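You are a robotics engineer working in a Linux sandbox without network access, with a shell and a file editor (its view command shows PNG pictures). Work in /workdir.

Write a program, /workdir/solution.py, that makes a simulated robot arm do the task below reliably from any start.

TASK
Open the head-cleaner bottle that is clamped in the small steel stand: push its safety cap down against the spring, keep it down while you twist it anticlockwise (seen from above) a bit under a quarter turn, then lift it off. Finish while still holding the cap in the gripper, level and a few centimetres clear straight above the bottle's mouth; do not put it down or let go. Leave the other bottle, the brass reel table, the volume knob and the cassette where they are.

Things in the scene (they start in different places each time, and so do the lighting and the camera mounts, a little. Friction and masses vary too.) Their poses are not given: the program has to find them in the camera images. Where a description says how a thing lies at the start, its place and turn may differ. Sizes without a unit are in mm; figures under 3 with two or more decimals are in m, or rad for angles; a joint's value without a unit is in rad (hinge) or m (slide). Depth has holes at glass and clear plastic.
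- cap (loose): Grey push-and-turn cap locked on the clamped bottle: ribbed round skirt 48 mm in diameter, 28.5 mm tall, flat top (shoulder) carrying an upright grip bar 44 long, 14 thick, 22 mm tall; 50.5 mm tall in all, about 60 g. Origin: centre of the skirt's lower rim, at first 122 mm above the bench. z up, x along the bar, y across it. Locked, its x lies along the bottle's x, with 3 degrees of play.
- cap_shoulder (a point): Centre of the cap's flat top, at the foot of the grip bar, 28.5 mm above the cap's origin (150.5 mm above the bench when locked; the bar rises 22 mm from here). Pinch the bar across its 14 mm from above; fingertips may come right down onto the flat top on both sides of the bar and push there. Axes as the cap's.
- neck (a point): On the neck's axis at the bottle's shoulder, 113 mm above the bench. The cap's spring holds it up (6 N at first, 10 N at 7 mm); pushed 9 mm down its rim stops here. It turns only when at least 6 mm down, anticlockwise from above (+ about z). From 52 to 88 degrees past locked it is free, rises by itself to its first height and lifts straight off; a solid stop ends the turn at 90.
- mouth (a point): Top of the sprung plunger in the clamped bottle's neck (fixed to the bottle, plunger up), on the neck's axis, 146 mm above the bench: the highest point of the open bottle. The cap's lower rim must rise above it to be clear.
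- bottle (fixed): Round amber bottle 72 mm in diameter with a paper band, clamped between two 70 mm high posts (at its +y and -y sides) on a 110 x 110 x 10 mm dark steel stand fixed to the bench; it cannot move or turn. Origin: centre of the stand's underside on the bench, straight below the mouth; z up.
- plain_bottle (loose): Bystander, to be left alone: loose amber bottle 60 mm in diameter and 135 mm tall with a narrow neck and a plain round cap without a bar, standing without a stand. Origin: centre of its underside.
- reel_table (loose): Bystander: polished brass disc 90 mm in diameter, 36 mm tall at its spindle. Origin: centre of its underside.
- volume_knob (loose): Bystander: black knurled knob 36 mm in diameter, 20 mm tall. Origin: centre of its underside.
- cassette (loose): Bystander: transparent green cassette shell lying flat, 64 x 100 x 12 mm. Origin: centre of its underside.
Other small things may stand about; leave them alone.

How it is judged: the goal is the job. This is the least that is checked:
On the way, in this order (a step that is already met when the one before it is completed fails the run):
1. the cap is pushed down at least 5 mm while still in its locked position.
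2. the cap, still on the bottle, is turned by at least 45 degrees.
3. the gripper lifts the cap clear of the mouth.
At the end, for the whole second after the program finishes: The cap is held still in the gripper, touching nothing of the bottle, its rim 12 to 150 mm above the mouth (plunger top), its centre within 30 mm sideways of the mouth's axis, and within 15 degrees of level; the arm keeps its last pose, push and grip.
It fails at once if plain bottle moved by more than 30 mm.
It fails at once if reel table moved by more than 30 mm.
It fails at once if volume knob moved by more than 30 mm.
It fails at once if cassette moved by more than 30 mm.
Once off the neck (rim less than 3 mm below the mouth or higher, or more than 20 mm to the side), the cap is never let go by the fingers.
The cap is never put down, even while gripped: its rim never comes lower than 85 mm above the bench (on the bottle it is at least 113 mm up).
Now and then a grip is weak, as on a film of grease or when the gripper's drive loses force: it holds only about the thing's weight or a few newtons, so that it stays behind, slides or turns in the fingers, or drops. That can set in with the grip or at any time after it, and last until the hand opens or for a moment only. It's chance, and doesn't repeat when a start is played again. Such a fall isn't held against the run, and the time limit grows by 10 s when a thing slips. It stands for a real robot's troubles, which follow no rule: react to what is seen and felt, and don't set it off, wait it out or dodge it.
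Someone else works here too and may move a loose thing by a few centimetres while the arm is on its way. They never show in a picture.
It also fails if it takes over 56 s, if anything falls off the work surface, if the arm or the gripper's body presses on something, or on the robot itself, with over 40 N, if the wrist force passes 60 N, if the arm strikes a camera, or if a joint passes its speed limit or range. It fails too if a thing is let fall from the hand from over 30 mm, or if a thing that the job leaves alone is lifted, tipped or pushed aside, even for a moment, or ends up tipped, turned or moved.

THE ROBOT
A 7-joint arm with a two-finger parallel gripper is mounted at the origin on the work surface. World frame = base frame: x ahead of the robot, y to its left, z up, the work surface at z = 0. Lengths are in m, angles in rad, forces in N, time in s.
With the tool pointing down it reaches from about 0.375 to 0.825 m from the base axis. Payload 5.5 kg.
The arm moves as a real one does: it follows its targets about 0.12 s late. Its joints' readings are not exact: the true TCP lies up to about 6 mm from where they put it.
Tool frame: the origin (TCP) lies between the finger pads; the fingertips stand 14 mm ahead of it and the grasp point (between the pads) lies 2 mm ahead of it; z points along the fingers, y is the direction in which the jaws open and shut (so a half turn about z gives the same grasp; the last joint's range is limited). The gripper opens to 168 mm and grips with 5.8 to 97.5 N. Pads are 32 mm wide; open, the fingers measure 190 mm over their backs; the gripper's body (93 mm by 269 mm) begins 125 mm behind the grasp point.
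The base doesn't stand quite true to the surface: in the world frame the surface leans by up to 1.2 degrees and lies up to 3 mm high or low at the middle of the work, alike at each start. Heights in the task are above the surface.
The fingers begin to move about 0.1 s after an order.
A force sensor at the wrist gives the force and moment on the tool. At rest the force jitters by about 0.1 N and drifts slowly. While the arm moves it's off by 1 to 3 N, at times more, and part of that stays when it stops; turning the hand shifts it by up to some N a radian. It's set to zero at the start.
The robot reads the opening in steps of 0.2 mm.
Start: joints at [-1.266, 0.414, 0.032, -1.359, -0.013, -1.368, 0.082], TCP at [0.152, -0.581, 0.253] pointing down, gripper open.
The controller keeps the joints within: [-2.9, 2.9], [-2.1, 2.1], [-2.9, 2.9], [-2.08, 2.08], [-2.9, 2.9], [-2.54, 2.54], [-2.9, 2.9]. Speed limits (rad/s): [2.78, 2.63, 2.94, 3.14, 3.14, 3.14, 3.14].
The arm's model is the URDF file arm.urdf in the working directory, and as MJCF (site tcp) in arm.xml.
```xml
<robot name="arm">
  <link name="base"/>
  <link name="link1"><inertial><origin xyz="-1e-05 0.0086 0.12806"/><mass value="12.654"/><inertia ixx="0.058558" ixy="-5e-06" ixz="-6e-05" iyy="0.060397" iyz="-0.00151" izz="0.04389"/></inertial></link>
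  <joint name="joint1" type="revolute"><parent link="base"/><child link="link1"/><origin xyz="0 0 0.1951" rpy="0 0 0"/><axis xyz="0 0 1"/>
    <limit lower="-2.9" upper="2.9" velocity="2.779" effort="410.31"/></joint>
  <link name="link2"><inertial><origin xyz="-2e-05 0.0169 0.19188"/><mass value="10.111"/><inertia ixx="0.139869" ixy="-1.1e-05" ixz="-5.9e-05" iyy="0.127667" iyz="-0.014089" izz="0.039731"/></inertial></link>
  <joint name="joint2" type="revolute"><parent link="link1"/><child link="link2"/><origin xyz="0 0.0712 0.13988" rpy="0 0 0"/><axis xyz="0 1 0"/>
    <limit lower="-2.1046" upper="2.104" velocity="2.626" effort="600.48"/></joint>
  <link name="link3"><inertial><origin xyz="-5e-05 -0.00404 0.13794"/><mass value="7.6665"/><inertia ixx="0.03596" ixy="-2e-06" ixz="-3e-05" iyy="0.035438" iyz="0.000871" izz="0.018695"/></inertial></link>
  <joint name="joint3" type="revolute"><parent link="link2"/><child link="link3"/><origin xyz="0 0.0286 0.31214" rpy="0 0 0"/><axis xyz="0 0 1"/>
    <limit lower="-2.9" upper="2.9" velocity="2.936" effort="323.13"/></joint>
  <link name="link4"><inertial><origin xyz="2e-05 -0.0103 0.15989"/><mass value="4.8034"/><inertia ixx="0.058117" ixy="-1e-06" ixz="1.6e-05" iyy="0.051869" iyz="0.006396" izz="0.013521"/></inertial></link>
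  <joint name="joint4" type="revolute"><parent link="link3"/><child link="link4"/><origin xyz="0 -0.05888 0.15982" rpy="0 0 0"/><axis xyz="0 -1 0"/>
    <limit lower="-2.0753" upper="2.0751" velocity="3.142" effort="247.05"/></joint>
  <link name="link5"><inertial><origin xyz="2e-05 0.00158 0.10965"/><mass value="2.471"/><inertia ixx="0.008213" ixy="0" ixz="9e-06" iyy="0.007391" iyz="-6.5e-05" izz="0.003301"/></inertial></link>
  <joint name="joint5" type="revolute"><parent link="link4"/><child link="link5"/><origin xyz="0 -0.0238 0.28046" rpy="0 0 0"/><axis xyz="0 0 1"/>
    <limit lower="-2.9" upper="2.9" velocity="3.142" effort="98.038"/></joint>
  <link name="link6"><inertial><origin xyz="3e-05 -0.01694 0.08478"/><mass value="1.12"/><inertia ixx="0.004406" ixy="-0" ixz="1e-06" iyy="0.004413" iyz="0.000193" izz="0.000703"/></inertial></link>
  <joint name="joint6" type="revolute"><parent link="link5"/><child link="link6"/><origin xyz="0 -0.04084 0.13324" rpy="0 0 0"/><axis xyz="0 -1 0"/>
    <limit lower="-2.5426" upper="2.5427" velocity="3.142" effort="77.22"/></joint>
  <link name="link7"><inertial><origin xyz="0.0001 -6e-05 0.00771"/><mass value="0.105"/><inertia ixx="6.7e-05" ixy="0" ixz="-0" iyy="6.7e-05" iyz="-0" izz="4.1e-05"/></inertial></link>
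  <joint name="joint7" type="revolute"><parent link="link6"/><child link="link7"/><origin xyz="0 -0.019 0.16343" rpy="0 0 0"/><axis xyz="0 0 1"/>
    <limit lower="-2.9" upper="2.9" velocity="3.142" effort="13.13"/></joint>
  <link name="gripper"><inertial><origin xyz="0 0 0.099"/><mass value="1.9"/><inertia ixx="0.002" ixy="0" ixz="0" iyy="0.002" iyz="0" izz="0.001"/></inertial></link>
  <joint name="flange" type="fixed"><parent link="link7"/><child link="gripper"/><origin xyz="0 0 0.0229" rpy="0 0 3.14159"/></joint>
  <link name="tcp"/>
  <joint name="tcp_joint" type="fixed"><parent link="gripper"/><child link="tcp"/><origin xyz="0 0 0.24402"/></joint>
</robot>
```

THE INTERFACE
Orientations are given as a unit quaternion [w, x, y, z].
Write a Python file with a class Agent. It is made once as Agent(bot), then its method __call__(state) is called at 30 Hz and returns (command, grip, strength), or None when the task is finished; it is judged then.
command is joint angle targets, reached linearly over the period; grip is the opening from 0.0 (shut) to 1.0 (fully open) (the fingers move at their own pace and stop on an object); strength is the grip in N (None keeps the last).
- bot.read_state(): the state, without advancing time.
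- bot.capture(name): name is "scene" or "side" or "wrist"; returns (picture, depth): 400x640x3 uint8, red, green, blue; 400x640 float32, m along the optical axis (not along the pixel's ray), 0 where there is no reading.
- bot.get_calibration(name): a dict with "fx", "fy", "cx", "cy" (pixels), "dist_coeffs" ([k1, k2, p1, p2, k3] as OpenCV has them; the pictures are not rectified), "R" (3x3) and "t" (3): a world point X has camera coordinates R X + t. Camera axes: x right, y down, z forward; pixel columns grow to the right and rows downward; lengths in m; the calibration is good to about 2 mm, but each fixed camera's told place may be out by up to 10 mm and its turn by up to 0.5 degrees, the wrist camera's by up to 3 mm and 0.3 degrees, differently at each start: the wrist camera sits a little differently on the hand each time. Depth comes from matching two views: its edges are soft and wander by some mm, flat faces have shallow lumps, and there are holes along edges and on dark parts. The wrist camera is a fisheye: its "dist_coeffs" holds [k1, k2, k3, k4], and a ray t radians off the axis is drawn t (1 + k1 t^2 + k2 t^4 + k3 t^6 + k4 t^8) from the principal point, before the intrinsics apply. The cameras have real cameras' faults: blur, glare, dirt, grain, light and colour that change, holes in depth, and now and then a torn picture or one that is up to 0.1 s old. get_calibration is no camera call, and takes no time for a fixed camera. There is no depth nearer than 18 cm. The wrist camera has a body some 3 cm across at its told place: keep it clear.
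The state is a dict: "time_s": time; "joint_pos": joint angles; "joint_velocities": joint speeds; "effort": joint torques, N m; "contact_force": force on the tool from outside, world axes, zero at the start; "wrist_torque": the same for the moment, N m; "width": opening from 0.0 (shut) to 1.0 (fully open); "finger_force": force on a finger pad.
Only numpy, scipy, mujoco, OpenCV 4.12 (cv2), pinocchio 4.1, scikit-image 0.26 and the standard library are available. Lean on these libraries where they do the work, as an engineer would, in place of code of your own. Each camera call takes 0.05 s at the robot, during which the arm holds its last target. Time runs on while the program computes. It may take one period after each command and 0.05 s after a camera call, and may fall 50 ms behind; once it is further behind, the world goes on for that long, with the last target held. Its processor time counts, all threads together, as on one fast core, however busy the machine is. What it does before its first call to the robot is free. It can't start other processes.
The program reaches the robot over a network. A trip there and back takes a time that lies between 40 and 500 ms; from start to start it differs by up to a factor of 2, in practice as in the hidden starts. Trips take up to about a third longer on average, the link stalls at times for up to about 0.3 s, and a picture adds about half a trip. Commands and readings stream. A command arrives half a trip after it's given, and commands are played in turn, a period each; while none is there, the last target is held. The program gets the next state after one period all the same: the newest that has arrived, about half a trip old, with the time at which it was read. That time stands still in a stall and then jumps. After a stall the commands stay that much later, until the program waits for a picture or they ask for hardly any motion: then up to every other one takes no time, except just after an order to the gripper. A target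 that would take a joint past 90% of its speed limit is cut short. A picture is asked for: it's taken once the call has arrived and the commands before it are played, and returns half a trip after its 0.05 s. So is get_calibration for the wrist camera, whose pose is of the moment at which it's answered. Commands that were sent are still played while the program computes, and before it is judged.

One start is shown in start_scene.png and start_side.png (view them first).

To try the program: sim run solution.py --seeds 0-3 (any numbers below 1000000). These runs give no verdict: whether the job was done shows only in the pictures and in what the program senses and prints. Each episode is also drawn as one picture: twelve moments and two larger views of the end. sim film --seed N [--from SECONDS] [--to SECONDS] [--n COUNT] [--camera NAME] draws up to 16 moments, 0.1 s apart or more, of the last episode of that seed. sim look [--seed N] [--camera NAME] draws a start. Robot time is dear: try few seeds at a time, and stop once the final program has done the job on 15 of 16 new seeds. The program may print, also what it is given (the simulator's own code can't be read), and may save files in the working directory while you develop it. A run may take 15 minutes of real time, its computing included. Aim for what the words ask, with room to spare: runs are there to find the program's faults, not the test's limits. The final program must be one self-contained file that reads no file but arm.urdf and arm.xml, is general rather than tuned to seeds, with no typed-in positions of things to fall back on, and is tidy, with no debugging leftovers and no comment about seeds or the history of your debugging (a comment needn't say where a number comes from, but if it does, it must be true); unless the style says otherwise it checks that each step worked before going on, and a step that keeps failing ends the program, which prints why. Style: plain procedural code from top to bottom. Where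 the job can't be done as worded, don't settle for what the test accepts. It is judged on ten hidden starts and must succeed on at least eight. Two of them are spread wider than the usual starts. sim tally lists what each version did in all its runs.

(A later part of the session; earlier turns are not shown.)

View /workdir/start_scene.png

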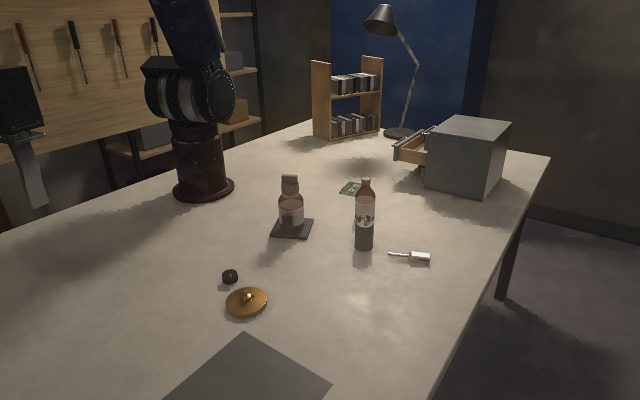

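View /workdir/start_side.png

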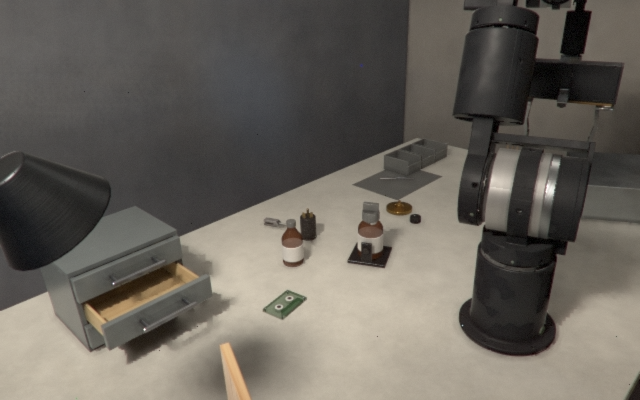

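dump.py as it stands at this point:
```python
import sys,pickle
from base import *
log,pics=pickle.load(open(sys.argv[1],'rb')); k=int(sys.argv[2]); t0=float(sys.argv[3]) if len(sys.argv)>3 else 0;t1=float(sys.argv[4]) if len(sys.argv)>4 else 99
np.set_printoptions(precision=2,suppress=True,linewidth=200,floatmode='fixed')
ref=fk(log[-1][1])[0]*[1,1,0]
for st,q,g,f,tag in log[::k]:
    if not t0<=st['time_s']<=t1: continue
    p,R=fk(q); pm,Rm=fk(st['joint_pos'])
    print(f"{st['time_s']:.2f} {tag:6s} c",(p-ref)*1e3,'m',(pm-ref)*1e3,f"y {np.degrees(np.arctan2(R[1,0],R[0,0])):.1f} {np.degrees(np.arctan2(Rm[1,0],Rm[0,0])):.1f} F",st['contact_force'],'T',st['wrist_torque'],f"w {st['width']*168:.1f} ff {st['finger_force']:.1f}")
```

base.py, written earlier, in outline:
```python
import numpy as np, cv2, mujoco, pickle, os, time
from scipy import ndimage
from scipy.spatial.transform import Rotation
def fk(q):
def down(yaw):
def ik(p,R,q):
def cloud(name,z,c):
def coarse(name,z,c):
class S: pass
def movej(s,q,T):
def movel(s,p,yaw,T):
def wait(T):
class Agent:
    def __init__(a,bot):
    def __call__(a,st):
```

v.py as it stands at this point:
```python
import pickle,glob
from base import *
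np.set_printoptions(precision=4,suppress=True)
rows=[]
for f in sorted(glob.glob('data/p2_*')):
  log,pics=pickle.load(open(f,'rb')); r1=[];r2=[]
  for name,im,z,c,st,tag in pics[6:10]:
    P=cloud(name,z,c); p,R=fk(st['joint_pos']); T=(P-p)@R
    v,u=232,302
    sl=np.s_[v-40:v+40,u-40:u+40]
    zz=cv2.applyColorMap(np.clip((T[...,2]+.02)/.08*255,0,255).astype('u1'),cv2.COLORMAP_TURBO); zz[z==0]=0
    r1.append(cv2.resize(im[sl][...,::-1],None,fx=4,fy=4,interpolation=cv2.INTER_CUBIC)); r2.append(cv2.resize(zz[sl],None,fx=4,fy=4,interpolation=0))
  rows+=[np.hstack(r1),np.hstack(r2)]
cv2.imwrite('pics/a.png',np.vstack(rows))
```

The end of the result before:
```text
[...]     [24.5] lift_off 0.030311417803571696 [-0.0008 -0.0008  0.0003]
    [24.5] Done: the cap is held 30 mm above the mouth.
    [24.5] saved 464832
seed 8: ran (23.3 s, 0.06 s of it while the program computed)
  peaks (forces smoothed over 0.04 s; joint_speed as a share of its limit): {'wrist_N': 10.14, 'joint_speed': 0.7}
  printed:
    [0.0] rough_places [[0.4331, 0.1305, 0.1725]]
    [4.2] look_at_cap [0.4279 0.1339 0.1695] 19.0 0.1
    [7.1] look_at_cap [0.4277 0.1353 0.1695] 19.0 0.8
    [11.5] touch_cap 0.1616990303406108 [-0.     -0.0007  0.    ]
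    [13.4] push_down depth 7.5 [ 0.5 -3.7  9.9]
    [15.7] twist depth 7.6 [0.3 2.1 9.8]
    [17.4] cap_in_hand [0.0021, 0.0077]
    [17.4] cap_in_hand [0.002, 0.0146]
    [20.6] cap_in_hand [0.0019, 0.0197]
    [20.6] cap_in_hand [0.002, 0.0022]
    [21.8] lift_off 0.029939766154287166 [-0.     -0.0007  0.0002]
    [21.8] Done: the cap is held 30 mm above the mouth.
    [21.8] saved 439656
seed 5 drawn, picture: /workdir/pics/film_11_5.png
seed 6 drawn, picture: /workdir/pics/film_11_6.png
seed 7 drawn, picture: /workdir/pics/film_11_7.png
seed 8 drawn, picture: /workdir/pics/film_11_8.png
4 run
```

```bash
cd /workdir; python3 dump.py data/r_464832.pkl 4 9.5 22; echo; python3 dump.py data/r_439656.pkl 2 15.5 19.5
cat > v.py <<'E'
import pickle,glob,sys
from base import *
r1=[];r2=[]
for a in sys.argv[1:]:
    f,k=a.split(':'); name,im,z,c,st,tag=pickle.load(open(f'data/r_{f}.pkl','rb'))[1][int(k)]
    P=cloud(name,z,c); v,u=205,310
    sl=np.s_[v-55:v+55,u-55:u+55]
    zz=cv2.applyColorMap(np.clip((P[...,2]-.11)/.08*255,0,255).astype('u1'),cv2.COLORMAP_TURBO); zz[z==0]=0
    r1.append(cv2.resize(im[sl][...,::-1],None,fx=4,fy=4,interpolation=cv2.INTER_CUBIC)); r2.append(cv2.resize(zz[sl],None,fx=4,fy=4,interpolation=0))
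cv2.imwrite('pics/a.png',np.vstack([np.hstack(r1),np.hstack(r2)]))
E
python3 v.py 461982:2 461982:3 461982:4
```

View /workdir/pics/a.png

```text
9.53 touch_ c [  0.00  -0.00 166.52] m [  0.07  -0.04 168.48] y -19.2 -19.2 F [-1.00  0.32  0.07] T [0.00 0.02 0.01] w 22.1 ff 0.0
9.66 touch_ c [  0.00  -0.00 165.72] m [ -0.03  -0.00 167.50] y -19.2 -19.2 F [-0.68  0.77  0.38] T [-0.00  0.01  0.01] w 22.1 ff 0.0
9.79 touch_ c [  0.00  -0.00 164.92] m [ -0.02  -0.04 166.65] y -19.2 -19.2 F [-0.57  0.48 -0.12] T [-0.00  0.01 -0.00] w 22.1 ff 0.0
9.93 touch_ c [  0.00  -0.00 164.12] m [ -0.01  -0.02 165.88] y -19.2 -19.2 F [-0.57 -0.07  0.19] T [0.01 0.01 0.00] w 22.1 ff 0.0
10.06 touch_ c [  0.00  -0.00 163.32] m [ -0.01  -0.03 165.10] y -19.2 -19.2 F [-0.55  0.79  0.09] T [0.01 0.01 0.00] w 22.1 ff 0.0
10.18 secure c [  0.00  -0.00 162.92] m [  0.01  -0.06 164.44] y -19.2 -19.2 F [-1.51  0.84  5.15] T [0.08 0.17 0.01] w 22.1 ff 2.6
10.32 secure c [  0.00  -0.00 162.92] m [  0.02  -0.03 163.78] y -19.2 -19.2 F [-2.39 -0.03  5.52] T [-0.23  0.46 -0.01] w 22.1 ff 2.8
10.46 secure c [  0.00  -0.00 162.92] m [  0.04  -0.44 163.28] y -19.2 -19.2 F [-1.99 -5.20  4.98] T [-1.38  0.45 -0.02] w 18.5 ff 2.3
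10.58 push_d c [ -0.00   0.00 162.70] m [  0.17  -0.46 163.25] y -19.2 -19.1 F [-1.75  0.60  5.98] T [-0.06  0.29  0.01] w 14.0 ff 28.9
10.72 push_d c [ -0.00   0.00 161.87] m [  0.18  -0.46 163.25] y -19.2 -19.1 F [-1.31  0.62  6.13] T [-0.03  0.18  0.01] w 14.0 ff 6.5
10.86 push_d c [ -0.00   0.00 160.63] m [  0.26  -0.48 163.26] y -19.2 -19.1 F [-1.22  0.11  6.58] T [-0.12  0.15  0.02] w 14.0 ff 3.8
10.98 push_d c [ -0.00   0.00 159.24] m [  0.38  -0.53 162.69] y -19.2 -19.1 F [-0.90 -0.22  6.45] T [-0.33  0.17  0.00] w 14.0 ff 3.7
11.12 push_d c [ -0.00   0.00 157.94] m [  0.44  -0.48 161.49] y -19.2 -19.1 F [-1.13  0.10  6.60] T [-0.23  0.13  0.01] w 14.2 ff 3.9
11.26 push_d c [ -0.00   0.00 156.98] m [  0.44  -0.47 160.13] y -19.2 -19.1 F [-1.13 -0.36  8.16] T [-0.16  0.13  0.01] w 14.2 ff 4.1
11.37 push_d c [  0.00  -0.00 156.60] m [  0.49  -0.43 159.06] y -19.2 -19.1 F [-1.18  0.04  8.16] T [-0.17  0.14  0.00] w 14.2 ff 4.4
11.37 push_d c [  0.00  -0.00 156.60] m [  0.49  -0.43 159.06] y -19.2 -19.1 F [-1.18  0.04  8.16] T [-0.17  0.14  0.00] w 14.2 ff 4.4
11.66 push_d c [  0.00  -0.00 156.60] m [  0.51  -0.43 157.43] y -19.2 -19.1 F [-0.94 -0.27  9.57] T [-0.17  0.16  0.00] w 14.4 ff 4.9
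11.78 push_d c [  0.00  -0.00 156.60] m [  0.55  -0.47 157.41] y -19.2 -19.2 F [-1.06 -0.12  9.20] T [-0.12  0.18  0.01] w 14.4 ff 4.9
11.93 push_d c [  0.00  -0.00 156.60] m [  0.71  -0.47 157.41] y -19.2 -19.1 F [-0.74  0.04  9.44] T [-0.11  0.18  0.01] w 14.4 ff 4.9
12.06 push_d c [  0.00  -0.00 156.60] m [  0.72  -0.50 157.41] y -19.2 -19.1 F [-1.03  0.04  9.26] T [-0.11  0.18  0.01] w 14.4 ff 4.9
12.19 push_d c [  0.00  -0.00 156.60] m [  0.75  -0.48 157.43] y -19.2 -19.1 F [-0.97 -0.18  9.65] T [-0.12  0.19  0.00] w 14.4 ff 4.9
12.32 push_d c [  0.00  -0.00 156.60] m [  0.73  -0.48 157.44] y -19.2 -19.1 F [-0.94  0.01  9.38] T [-0.13  0.18  0.01] w 14.4 ff 4.9
12.46 push_d c [  0.00  -0.00 156.60] m [  0.74  -0.46 157.42] y -19.2 -19.2 F [-1.05 -0.07  9.31] T [-0.12  0.18 -0.01] w 14.4 ff 4.9
12.59 push_d c [  0.00  -0.00 156.60] m [  0.69  -0.49 157.40] y -19.2 -19.1 F [-1.18  0.26  9.09] T [-0.12  0.19  0.00] w 14.4 ff 4.9
12.72 push_d c [  0.00  -0.00 156.55] m [  0.70  -0.48 157.42] y -19.2 -19.1 F [-1.03  0.08  9.66] T [-0.11  0.20  0.01] w 14.4 ff 4.9
12.85 push_d c [  0.00  -0.00 156.43] m [  0.71  -0.48 157.41] y -19.2 -19.1 F [-0.99  0.07  9.30] T [-0.12  0.18 -0.00] w 14.4 ff 4.9
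12.99 push_d c [  0.00  -0.00 156.26] m [  0.68  -0.49 157.39] y -19.2 -19.2 F [-0.63 -0.13  9.33] T [-0.15  0.06 -0.00] w 14.4 ff 4.9
13.12 push_d c [  0.00  -0.00 156.08] m [  0.73  -0.45 157.28] y -19.2 -19.1 F [-0.74 -0.29  9.43] T [-0.19  0.07  0.01] w 14.4 ff 4.9
13.26 push_d c [  0.00  -0.00 155.92] m [  0.71  -0.46 157.12] y -19.2 -19.1 F [-0.66 -0.30  9.64] T [-0.21  0.08 -0.00] w 14.4 ff 5.0
13.39 push_d c [  0.00  -0.00 155.81] m [  0.71  -0.51 156.86] y -19.2 -19.1 F [-0.69 -0.65  9.76] T [-0.23  0.05  0.00] w 14.4 ff 5.1
13.53 push_d c [  0.00  -0.00 155.78] m [  0.70  -0.46 156.65] y -19.2 -19.1 F [-0.71 -0.38  9.85] T [-0.23  0.06  0.01] w 14.4 ff 5.1
13.66 push_d c [  0.00  -0.00 155.78] m [  0.71  -0.48 156.56] y -19.2 -19.1 F [-0.88 -0.32 10.08] T [-0.22  0.06  0.01] w 14.4 ff 5.2
13.79 push_d c [  0.00  -0.00 155.78] m [  0.71  -0.47 156.50] y -19.2 -19.1 F [-0.73 -0.59  9.97] T [-0.22  0.06 -0.00] w 14.4 ff 5.2
13.92 push_d c [  0.00  -0.00 155.78] m [  0.74  -0.48 156.53] y -19.2 -19.2 F [-0.63 -0.37 10.11] T [-0.21  0.07  0.01] w 14.4 ff 5.2
14.05 push_d c [  0.00  -0.00 155.78] m [  0.74  -0.46 156.51] y -19.2 -19.1 F [-0.45 -0.33 10.08] T [-0.23  0.07  0.01] w 14.4 ff 5.2
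14.19 push_d c [  0.00  -0.00 155.78] m [  0.69  -0.47 156.50] y -19.2 -19.1 F [-0.70 -0.42 10.21] T [-0.23  0.06  0.00] w 14.4 ff 5.2
14.32 push_d c [  0.00  -0.00 155.78] m [  0.73  -0.46 156.50] y -19.2 -19.1 F [-0.85 -0.41 10.09] T [-0.21  0.07  0.02] w 14.4 ff 5.2
14.46 push_d c [  0.00  -0.00 155.78] m [  0.72  -0.46 156.51] y -19.2 -19.1 F [-0.69 -0.37  9.99] T [-0.22  0.07  0.01] w 14.4 ff 5.2
14.58 push_d c [  0.00  -0.00 155.78] m [  0.72  -0.50 156.52] y -19.2 -19.2 F [-0.81 -0.40 10.27] T [-0.22  0.07  0.01] w 14.4 ff 5.2
14.72 secure c [  0.00  -0.00 155.78] m [  0.69  -0.45 156.49] y -19.2 -19.1 F [-0.62 -0.32 10.17] T [-0.21  0.07  0.01] w 14.4 ff 5.2
14.85 secure c [  0.00  -0.00 155.78] m [  0.70  -0.49 156.50] y -19.2 -19.2 F [-0.82 -0.30 10.04] T [-0.22  0.06 -0.00] w 14.4 ff 5.2
14.99 secure c [  0.00  -0.00 155.78] m [  0.71  -0.45 156.51] y -19.2 -19.1 F [-0.96 -0.42 10.08] T [-0.22  0.07  0.01] w 14.4 ff 5.2
15.12 secure c [  0.00  -0.00 155.78] m [  0.72  -0.46 156.51] y -19.2 -19.1 F [-0.67 -0.40 10.07] T [-0.22  0.07  0.00] w 14.4 ff 5.2
15.22 secure c [  0.00  -0.00 155.78] m [  0.70  -0.49 156.50] y -19.2 -19.1 F [-0.48 -0.43  9.97] T [-0.22  0.07  0.01] w 14.4 ff 5.2
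15.39 secure c [  0.00  -0.00 155.78] m [  0.74  -0.47 156.53] y -19.2 -19.2 F [-0.46 -0.50 10.23] T [-0.21  0.06  0.01] w 14.4 ff 5.2
15.53 secure c [  0.00  -0.00 155.78] m [  0.72  -0.50 156.54] y -19.2 -19.1 F [-0.78 -0.24  9.84] T [-0.23  0.06  0.01] w 14.4 ff 5.2
15.64 secure c [  0.00  -0.00 155.78] m [  0.71  -0.47 156.49] y -19.2 -19.2 F [-0.65 -0.63 10.00] T [-0.22  0.07  0.01] w 14.4 ff 5.2
15.79 secure c [  0.00  -0.00 155.78] m [  0.74  -0.47 156.50] y -19.2 -19.1 F [-0.60 -0.37  9.93] T [-0.22  0.06  0.00] w 14.4 ff 5.2
15.93 secure c [  0.00  -0.00 155.78] m [  0.70  -0.49 156.52] y -19.2 -19.2 F [-0.83 -0.11  9.87] T [-0.21  0.06  0.01] w 14.4 ff 5.2
16.06 secure c [  0.00  -0.00 155.78] m [  0.69  -0.54 156.49] y -19.2 -19.2 F [-0.69 -0.42 10.22] T [-0.22  0.07  0.01] w 14.4 ff 5.2
16.19 secure c [  0.00  -0.00 155.78] m [  0.75  -0.45 156.50] y -19.2 -19.2 F [0.61 4.11 9.65] T [ 0.90 -0.27  0.01] w 15.1 ff 5.0
16.32 secure c [  0.00  -0.00 155.78] m [  0.76  -0.31 156.49] y -19.2 -19.1 F [0.29 2.51 9.87] T [ 0.65 -0.22  0.00] w 25.0 ff 5.0
16.45 secure c [  0.00  -0.00 155.78] m [  0.81  -0.28 156.51] y -19.2 -19.1 F [ 0.38  2.53 10.06] T [ 0.63 -0.21  0.00] w 25.9 ff 5.0
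16.59 secure c [  0.00  -0.00 155.78] m [  0.77  -0.30 156.49] y -19.2 -19.1 F [-0.03  0.89  9.92] T [-0.18  0.03  0.01] w 25.7 ff 5.0
16.73 twist  c [  0.00  -0.00 155.78] m [  0.66  -0.77 156.53] y -19.0 -19.1 F [ 0.16  1.11 10.05] T [ 0.18 -0.15  0.01] w 14.0 ff 29.4
16.86 twist  c [  0.00  -0.00 155.78] m [  0.66  -0.80 156.56] y -17.1 -19.1 F [-0.04  0.85  9.90] T [ 0.14 -0.17  0.00] w 14.0 ff 29.4
16.98 twist  c [  0.00  -0.00 155.78] m [  0.64  -0.80 156.54] y -13.6 -19.1 F [0.14 0.84 9.95] T [ 0.14 -0.16 -0.01] w 14.0 ff 29.4
17.12 twist  c [  0.00  -0.00 155.78] m [  0.62  -0.80 156.54] y -8.9 -17.5 F [-0.53  0.89 10.10] T [ 0.01  0.03 -0.01] w 14.0 ff 29.4
17.26 twist  c [  0.00  -0.00 155.78] m [  0.67  -0.79 156.57] y -3.0 -14.5 F [-0.55  0.02 10.16] T [-0.01  0.03 -0.02] w 14.0 ff 29.4
17.39 twist  c [  0.00  -0.00 155.78] m [  0.63  -0.78 156.53] y 3.7 -10.0 F [-1.15 -0.24 10.26] T [-0.00  0.05 -0.02] w 14.0 ff 29.4
17.52 twist  c [  0.00  -0.00 155.78] m [  0.64  -0.83 156.54] y 10.8 -4.4 F [-1.29  0.16  8.69] T [-0.01  0.04 -0.01] w 14.0 ff 29.4
17.66 twist  c [  0.00  -0.00 155.78] m [  0.65  -0.78 156.54] y 18.3 2.0 F [-0.66 -0.14  9.60] T [-0.01  0.05 -0.01] w 14.0 ff 29.4
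17.78 twist  c [  0.00  -0.00 155.78] m [  0.63  -0.81 156.53] y 25.8 8.6 F [-0.30  1.43  9.02] T [ 0.00  0.05 -0.01] w 14.0 ff 29.4
17.92 twist  c [  0.00  -0.00 155.78] m [  0.65  -0.77 156.55] y 32.9 16.0 F [-0.16  1.28  9.61] T [-0.01  0.06 -0.00] w 14.0 ff 29.4
18.05 twist  c [  0.00  -0.00 155.78] m [  0.64  -0.79 156.54] y 39.6 23.4 F [ 0.14  0.08 10.71] T [-0.00  0.05 -0.01] w 14.0 ff 29.4
18.19 twist  c [  0.00  -0.00 155.78] m [  0.62  -0.77 156.54] y 45.5 31.1 F [-0.48  1.06  9.26] T [ 0.14  0.05 -0.01] w 14.0 ff 29.3
18.31 twist  c [  0.00  -0.00 155.78] m [  0.64  -0.76 156.53] y 50.2 37.1 F [-1.58  0.19  9.84] T [ 0.28  0.06 -0.01] w 14.0 ff 29.3
18.46 twist  c [  0.00  -0.00 155.78] m [  0.65  -0.76 156.54] y 53.7 43.9 F [-2.50  2.85 10.10] T [ 0.69  0.18 -0.00] w 14.0 ff 15.7
18.58 twist  c [  0.00  -0.00 155.78] m [  0.63  -0.81 156.56] y 55.6 48.7 F [-1.58  0.95 10.00] T [ 0.19  0.04 -0.00] w 14.0 ff 6.4
18.73 twist  c [  0.00  -0.00 155.78] m [  0.65  -0.77 156.55] y 55.8 52.7 F [-2.30  0.77 10.03] T [ 0.22  0.20 -0.01] w 14.0 ff 5.8
18.86 secure c [  0.00  -0.00 155.78] m [  0.66  -0.80 156.56] y 55.8 55.0 F [-1.77  0.50 10.80] T [0.11 0.24 0.00] w 14.7 ff 5.6
18.99 secure c [  0.00  -0.00 155.78] m [  0.64  -0.80 156.53] y 55.8 55.6 F [-2.34  0.46  9.62] T [ 0.09  0.22 -0.00] w 14.9 ff 5.5
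19.12 secure c [  0.00  -0.00 155.78] m [  0.62  -0.79 156.53] y 55.8 55.7 F [-2.12 -0.02  9.66] T [ 0.08  0.21 -0.00] w 14.9 ff 5.5
19.26 secure c [  0.00  -0.00 155.78] m [  0.64  -0.80 156.56] y 55.8 55.7 F [-2.15  0.15  9.90] T [0.08 0.22 0.01] w 14.9 ff 5.5
19.38 secure c [  0.00  -0.00 155.78] m [  0.63  -0.80 156.53] y 55.8 55.7 F [-2.03  0.26  9.87] T [0.08 0.22 0.00] w 14.9 ff 5.5
19.51 secure c [  0.00  -0.00 155.78] m [  0.65  -0.80 156.53] y 55.8 55.7 F [-1.97  0.46  9.82] T [0.08 0.23 0.01] w 14.9 ff 5.4
19.66 secure c [  0.00  -0.00 155.78] m [  0.62  -0.78 156.54] y 55.8 55.7 F [-2.17  0.02  9.81] T [ 0.07  0.22 -0.00] w 14.9 ff 5.4
19.79 secure c [  0.00  -0.00 155.78] m [  0.64  -0.80 156.55] y 55.8 55.7 F [-2.12  0.11  9.82] T [0.08 0.22 0.01] w 14.9 ff 5.4
19.93 secure c [  0.00  -0.00 155.78] m [  0.63  -0.78 156.52] y 55.8 55.7 F [-2.19  0.22  9.39] T [0.07 0.22 0.00] w 14.9 ff 5.4
20.04 secure c [  0.00  -0.00 155.78] m [  0.65  -0.76 156.56] y 55.8 55.8 F [-2.01  0.18  9.63] T [ 0.08  0.21 -0.00] w 14.9 ff 5.4
20.19 secure c [  0.00  -0.00 155.78] m [  0.63  -0.81 156.52] y 55.8 55.7 F [-2.13  0.38  9.67] T [0.08 0.21 0.01] w 14.9 ff 5.4
20.32 secure c [  0.00  -0.00 155.78] m [  0.63  -0.81 156.55] y 55.8 55.7 F [-2.07  0.07  9.70] T [0.01 0.16 0.02] w 15.1 ff 5.1
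20.46 secure c [  0.00  -0.00 155.78] m [  0.60  -0.80 156.52] y 55.8 55.7 F [-2.40  0.35  9.77] T [0.12 0.30 0.02] w 25.0 ff 5.0
20.59 secure c [  0.00  -0.00 155.78] m [  0.64  -0.78 156.55] y 55.8 55.8 F [-2.45  0.50  9.51] T [0.12 0.29 0.02] w 25.9 ff 5.0
20.72 secure c [  0.00  -0.00 155.78] m [  0.62  -0.81 156.54] y 55.8 55.7 F [-2.55  0.39  9.60] T [0.13 0.32 0.02] w 25.9 ff 5.0
20.86 lift_o c [ -0.00   0.00 155.96] m [  0.83  -0.81 156.39] y 55.8 55.8 F [-1.29  3.00 11.32] T [0.82 0.12 0.01] w 14.0 ff 30.8
20.99 lift_o c [ -0.00   0.00 157.27] m [  0.84  -0.80 156.41] y 55.8 55.8 F [-1.53  2.91 11.06] T [0.86 0.14 0.01] w 14.0 ff 30.8
21.12 lift_o c [ -0.00   0.00 159.44] m [  0.85  -0.80 156.40] y 55.8 55.7 F [-1.73  2.91 11.09] T [0.86 0.14 0.02] w 14.0 ff 30.8
21.26 lift_o c [ -0.00   0.00 162.02] m [  0.86  -0.82 156.40] y 55.8 55.7 F [-1.62  2.87 11.21] T [0.86 0.14 0.01] w 14.0 ff 30.8
21.39 lift_o c [ -0.00   0.00 164.54] m [  0.62  -0.76 156.45] y 55.8 55.7 F [1.31 0.06 9.66] T [-0.04 -0.75  0.01] w 14.0 ff 28.7
21.52 lift_o c [ -0.00   0.00 166.54] m [  0.23  -0.75 157.62] y 55.8 55.8 F [ 1.31 -0.51  9.14] T [-0.10 -0.72  0.03] w 14.0 ff 28.6
21.66 lift_o c [ -0.00   0.00 167.56] m [  0.03  -0.72 159.91] y 55.8 55.8 F [1.15 0.72 7.62] T [ 0.03 -0.59  0.04] w 14.0 ff 28.5
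21.79 lift_o c [ -0.00   0.00 168.06] m [ -0.07  -0.74 162.06] y 55.8 55.8 F [ 0.71 -0.19  6.40] T [ 0.05 -0.50  0.02] w 14.0 ff 28.3
21.93 lift_o c [ -0.00   0.00 169.95] m [ -0.15  -0.73 163.30] y 55.8 55.8 F [0.42 0.16 5.81] T [ 0.06 -0.46  0.01] w 14.0 ff 28.3

15.50 twist  c [  0.00   0.00 153.70] m [  0.45  -0.27 154.10] y 94.0 89.8 F [ 1.98  2.68 10.75] T [-0.08  0.05 -0.01] w 14.0 ff 15.9
15.57 twist  c [  0.00   0.00 153.70] m [  0.48  -0.30 154.13] y 94.0 91.4 F [1.99 2.92 9.84] T [-0.08  0.05 -0.01] w 14.0 ff 15.9
15.62 twist  c [  0.00   0.00 153.70] m [  0.49  -0.31 154.13] y 94.0 92.4 F [ 2.25  2.93 10.37] T [-0.08  0.04 -0.00] w 14.0 ff 15.9
15.71 lift_o c [ -0.00  -0.00 153.87] m [  0.44  -0.29 154.11] y 94.0 93.4 F [2.20 2.11 9.99] T [-0.07  0.05 -0.01] w 14.0 ff 15.9
15.77 lift_o c [ -0.00  -0.00 154.35] m [  0.47  -0.29 154.11] y 94.0 93.7 F [2.21 1.92 9.13] T [-0.07  0.04 -0.01] w 14.0 ff 15.9
15.83 lift_o c [ -0.00  -0.00 155.09] m [  0.48  -0.31 154.12] y 94.0 93.8 F [1.97 2.35 9.88] T [-0.07  0.05 -0.01] w 14.0 ff 15.9
15.91 lift_o c [ -0.00  -0.00 156.02] m [  0.45  -0.33 154.12] y 94.0 93.8 F [1.99 2.62 9.77] T [-0.08  0.04 -0.01] w 14.0 ff 15.9
15.97 lift_o c [ -0.00  -0.00 157.11] m [  0.46  -0.29 154.13] y 94.0 93.9 F [1.84 2.57 9.68] T [-0.07  0.05 -0.01] w 14.0 ff 15.9
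16.01 lift_o c [ -0.00  -0.00 158.29] m [  0.48  -0.29 154.11] y 94.0 93.9 F [1.93 2.44 9.77] T [-0.08  0.03 -0.00] w 14.0 ff 15.9
16.11 lift_o c [ -0.00  -0.00 159.50] m [  0.46  -0.31 154.12] y 94.0 93.9 F [2.08 2.69 9.97] T [-0.08  0.04 -0.01] w 14.0 ff 15.9
16.14 lift_o c [ -0.00  -0.00 160.71] m [  0.47  -0.29 154.12] y 94.0 93.9 F [1.98 2.66 9.83] T [-0.08  0.03 -0.01] w 14.0 ff 15.9
16.22 lift_o c [ -0.00  -0.00 161.85] m [  0.47  -0.27 154.12] y 94.0 93.9 F [1.96 2.48 9.86] T [-0.07  0.03 -0.00] w 14.0 ff 15.9
16.29 lift_o c [ -0.00  -0.00 162.86] m [  0.46  -0.31 154.15] y 94.0 93.9 F [3.92 3.39 9.63] T [ 0.15 -0.50  0.01] w 14.0 ff 15.9
16.36 lift_o c [ -0.00  -0.00 163.71] m [  0.10  -0.44 154.41] y 94.0 93.9 F [4.09 3.40 9.41] T [ 0.17 -0.50  0.01] w 14.0 ff 15.9
16.44 lift_o c [ -0.00  -0.00 164.32] m [ -0.05  -0.52 155.52] y 94.0 93.9 F [3.38 3.82 8.88] T [ 0.28 -0.42  0.00] w 14.0 ff 15.8
16.49 lift_o c [ -0.00  -0.00 164.65] m [ -0.03  -0.53 156.39] y 94.0 93.9 F [3.05 4.66 7.96] T [ 0.34 -0.34  0.01] w 14.0 ff 15.6
16.57 lift_o c [ -0.00  -0.00 164.75] m [ -0.06  -0.56 157.85] y 94.0 93.9 F [2.73 3.66 7.40] T [ 0.35 -0.30  0.01] w 14.0 ff 15.7
16.63 lift_o c [ -0.00  -0.00 165.15] m [ -0.08  -0.57 158.79] y 94.0 93.9 F [2.66 3.94 6.76] T [ 0.33 -0.28  0.01] w 14.0 ff 15.8
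16.71 lift_o c [ -0.00  -0.00 165.93] m [ -0.11  -0.60 159.78] y 94.0 93.9 F [2.95 4.35 6.49] T [ 0.30 -0.27  0.01] w 14.0 ff 15.8
16.77 lift_o c [ -0.00  -0.00 167.05] m [ -0.14  -0.61 160.35] y 94.0 93.9 F [2.56 4.35 6.14] T [ 0.29 -0.26  0.00] w 14.0 ff 15.8
16.84 lift_o c [ -0.00  -0.00 168.48] m [ -0.15  -0.65 160.81] y 94.0 93.9 F [2.81 3.69 5.53] T [ 0.27 -0.26  0.02] w 14.0 ff 15.9
16.90 lift_o c [ -0.00  -0.00 170.19] m [ -0.19  -0.68 160.98] y 94.0 93.9 F [3.00 3.37 5.30] T [ 0.19 -0.35  0.01] w 14.0 ff 15.9
16.97 lift_o c [  0.00   0.00 172.14] m [ -0.20  -0.67 161.22] y 94.0 93.9 F [3.56 3.74 5.14] T [ 0.24 -0.46  0.00] w 14.0 ff 15.9
17.04 lift_o c [  0.00   0.00 173.21] m [ -0.32  -0.75 161.76] y 94.0 93.9 F [ 4.08  3.18 -1.33] T [ 0.12 -0.63  0.00] w 14.0 ff 14.1
17.10 lift_o c [  0.00   0.00 173.21] m [ -0.44  -0.81 162.68] y 94.0 93.9 F [ 6.26  3.41 -0.88] T [ 0.09 -1.30 -0.01] w 14.0 ff 15.8
17.17 lift_o c [  0.00   0.00 173.21] m [ -0.43  -0.83 164.65] y 94.0 94.0 F [ 5.33  3.99 -1.07] T [ 0.24 -0.94  0.01] w 14.0 ff 25.0
17.23 lift_o c [  0.00   0.00 173.21] m [ -0.40  -0.82 166.83] y 94.0 94.0 F [ 3.60  3.31 -0.40] T [ 0.19 -0.54 -0.00] w 14.0 ff 25.0
17.30 lift_o c [  0.00   0.00 173.21] m [ -0.32  -0.82 169.84] y 94.0 94.0 F [ 2.40  2.59 -0.80] T [ 0.05 -0.16  0.01] w 14.0 ff 25.0
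17.38 lift_o c [  0.00   0.00 173.21] m [ -0.01  -0.64 172.18] y 94.0 94.0 F [ 2.25  3.00 -0.03] T [ 0.00 -0.02  0.00] w 14.0 ff 25.0
18.60 lift_o c [ -0.00   0.00 173.25] m [  0.03   0.14 173.36] y 94.0 94.0 F [ 2.04  2.34 -0.58] T [-0.04 -0.02  0.00] w 14.0 ff 25.0
18.69 lift_o c [ -0.00  -0.00 173.60] m [  0.04   0.14 173.35] y 94.0 94.0 F [ 2.21  2.40 -0.78] T [-0.04 -0.02  0.01] w 14.0 ff 25.0
18.77 lift_o c [ -0.00  -0.00 174.28] m [  0.06   0.14 173.36] y 94.0 94.0 F [ 1.97  2.40 -0.80] T [-0.05 -0.02  0.01] w 14.0 ff 25.0
18.80 lift_o c [ -0.00  -0.00 175.25] m [  0.07   0.15 173.37] y 94.0 94.0 F [ 2.03  2.47 -0.59] T [-0.05 -0.01  0.01] w 14.0 ff 25.0
18.90 lift_o c [ -0.00  -0.00 176.50] m [ -0.10   0.08 173.36] y 94.0 94.0 F [ 2.55  2.16 -0.68] T [-0.14 -0.16  0.01] w 14.0 ff 25.0
18.97 lift_o c [ -0.00  -0.00 177.99] m [ -0.15   0.05 173.39] y 94.0 94.0 F [ 2.79  1.83 -0.96] T [-0.23 -0.18  0.00] w 14.0 ff 25.0
19.00 lift_o c [ -0.00  -0.00 179.70] m [ -0.16   0.07 173.49] y 94.0 94.0 F [ 2.63  1.81 -0.75] T [-0.21 -0.18  0.01] w 14.0 ff 25.0
19.10 lift_o c [  0.00   0.00 181.60] m [ -0.20   0.02 173.93] y 94.0 94.0 F [ 2.39  1.61 -0.65] T [-0.24 -0.23  0.01] w 14.0 ff 25.0
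19.16 lift_o c [  0.00   0.00 183.66] m [ -0.27   0.00 174.30] y 94.0 94.0 F [ 2.71  1.33 -1.16] T [-0.27 -0.29  0.01] w 14.0 ff 25.0
19.22 lift_o c [  0.00   0.00 185.85] m [ -0.32  -0.05 174.93] y 94.0 94.0 F [ 2.93  2.02 -1.47] T [-0.23 -0.31  0.01] w 14.0 ff 25.0
19.30 lift_o c [  0.00   0.00 188.16] m [ -0.47  -0.03 176.57] y 94.0 94.0 F [ 2.15  2.47 -0.56] T [-0.01  0.00  0.02] w 14.0 ff 25.0
19.36 lift_o c [  0.00   0.00 190.54] m [ -0.47   0.05 178.17] y 94.0 94.0 F [ 3.09  2.70 -0.90] T [-0.01  0.00  0.01] w 14.0 ff 25.0
19.43 lift_o c [  0.00   0.00 192.98] m [ -0.29   0.13 180.59] y 94.0 94.0 F [1.77 2.63 0.09] T [-0.01 -0.01  0.01] w 14.0 ff 25.0
19.49 lift_o c [  0.00   0.00 195.45] m [ -0.16   0.14 182.58] y 94.0 94.0 F [ 2.05  3.45 -0.84] T [-0.02 -0.01  0.00] w 14.0 ff 25.0
```

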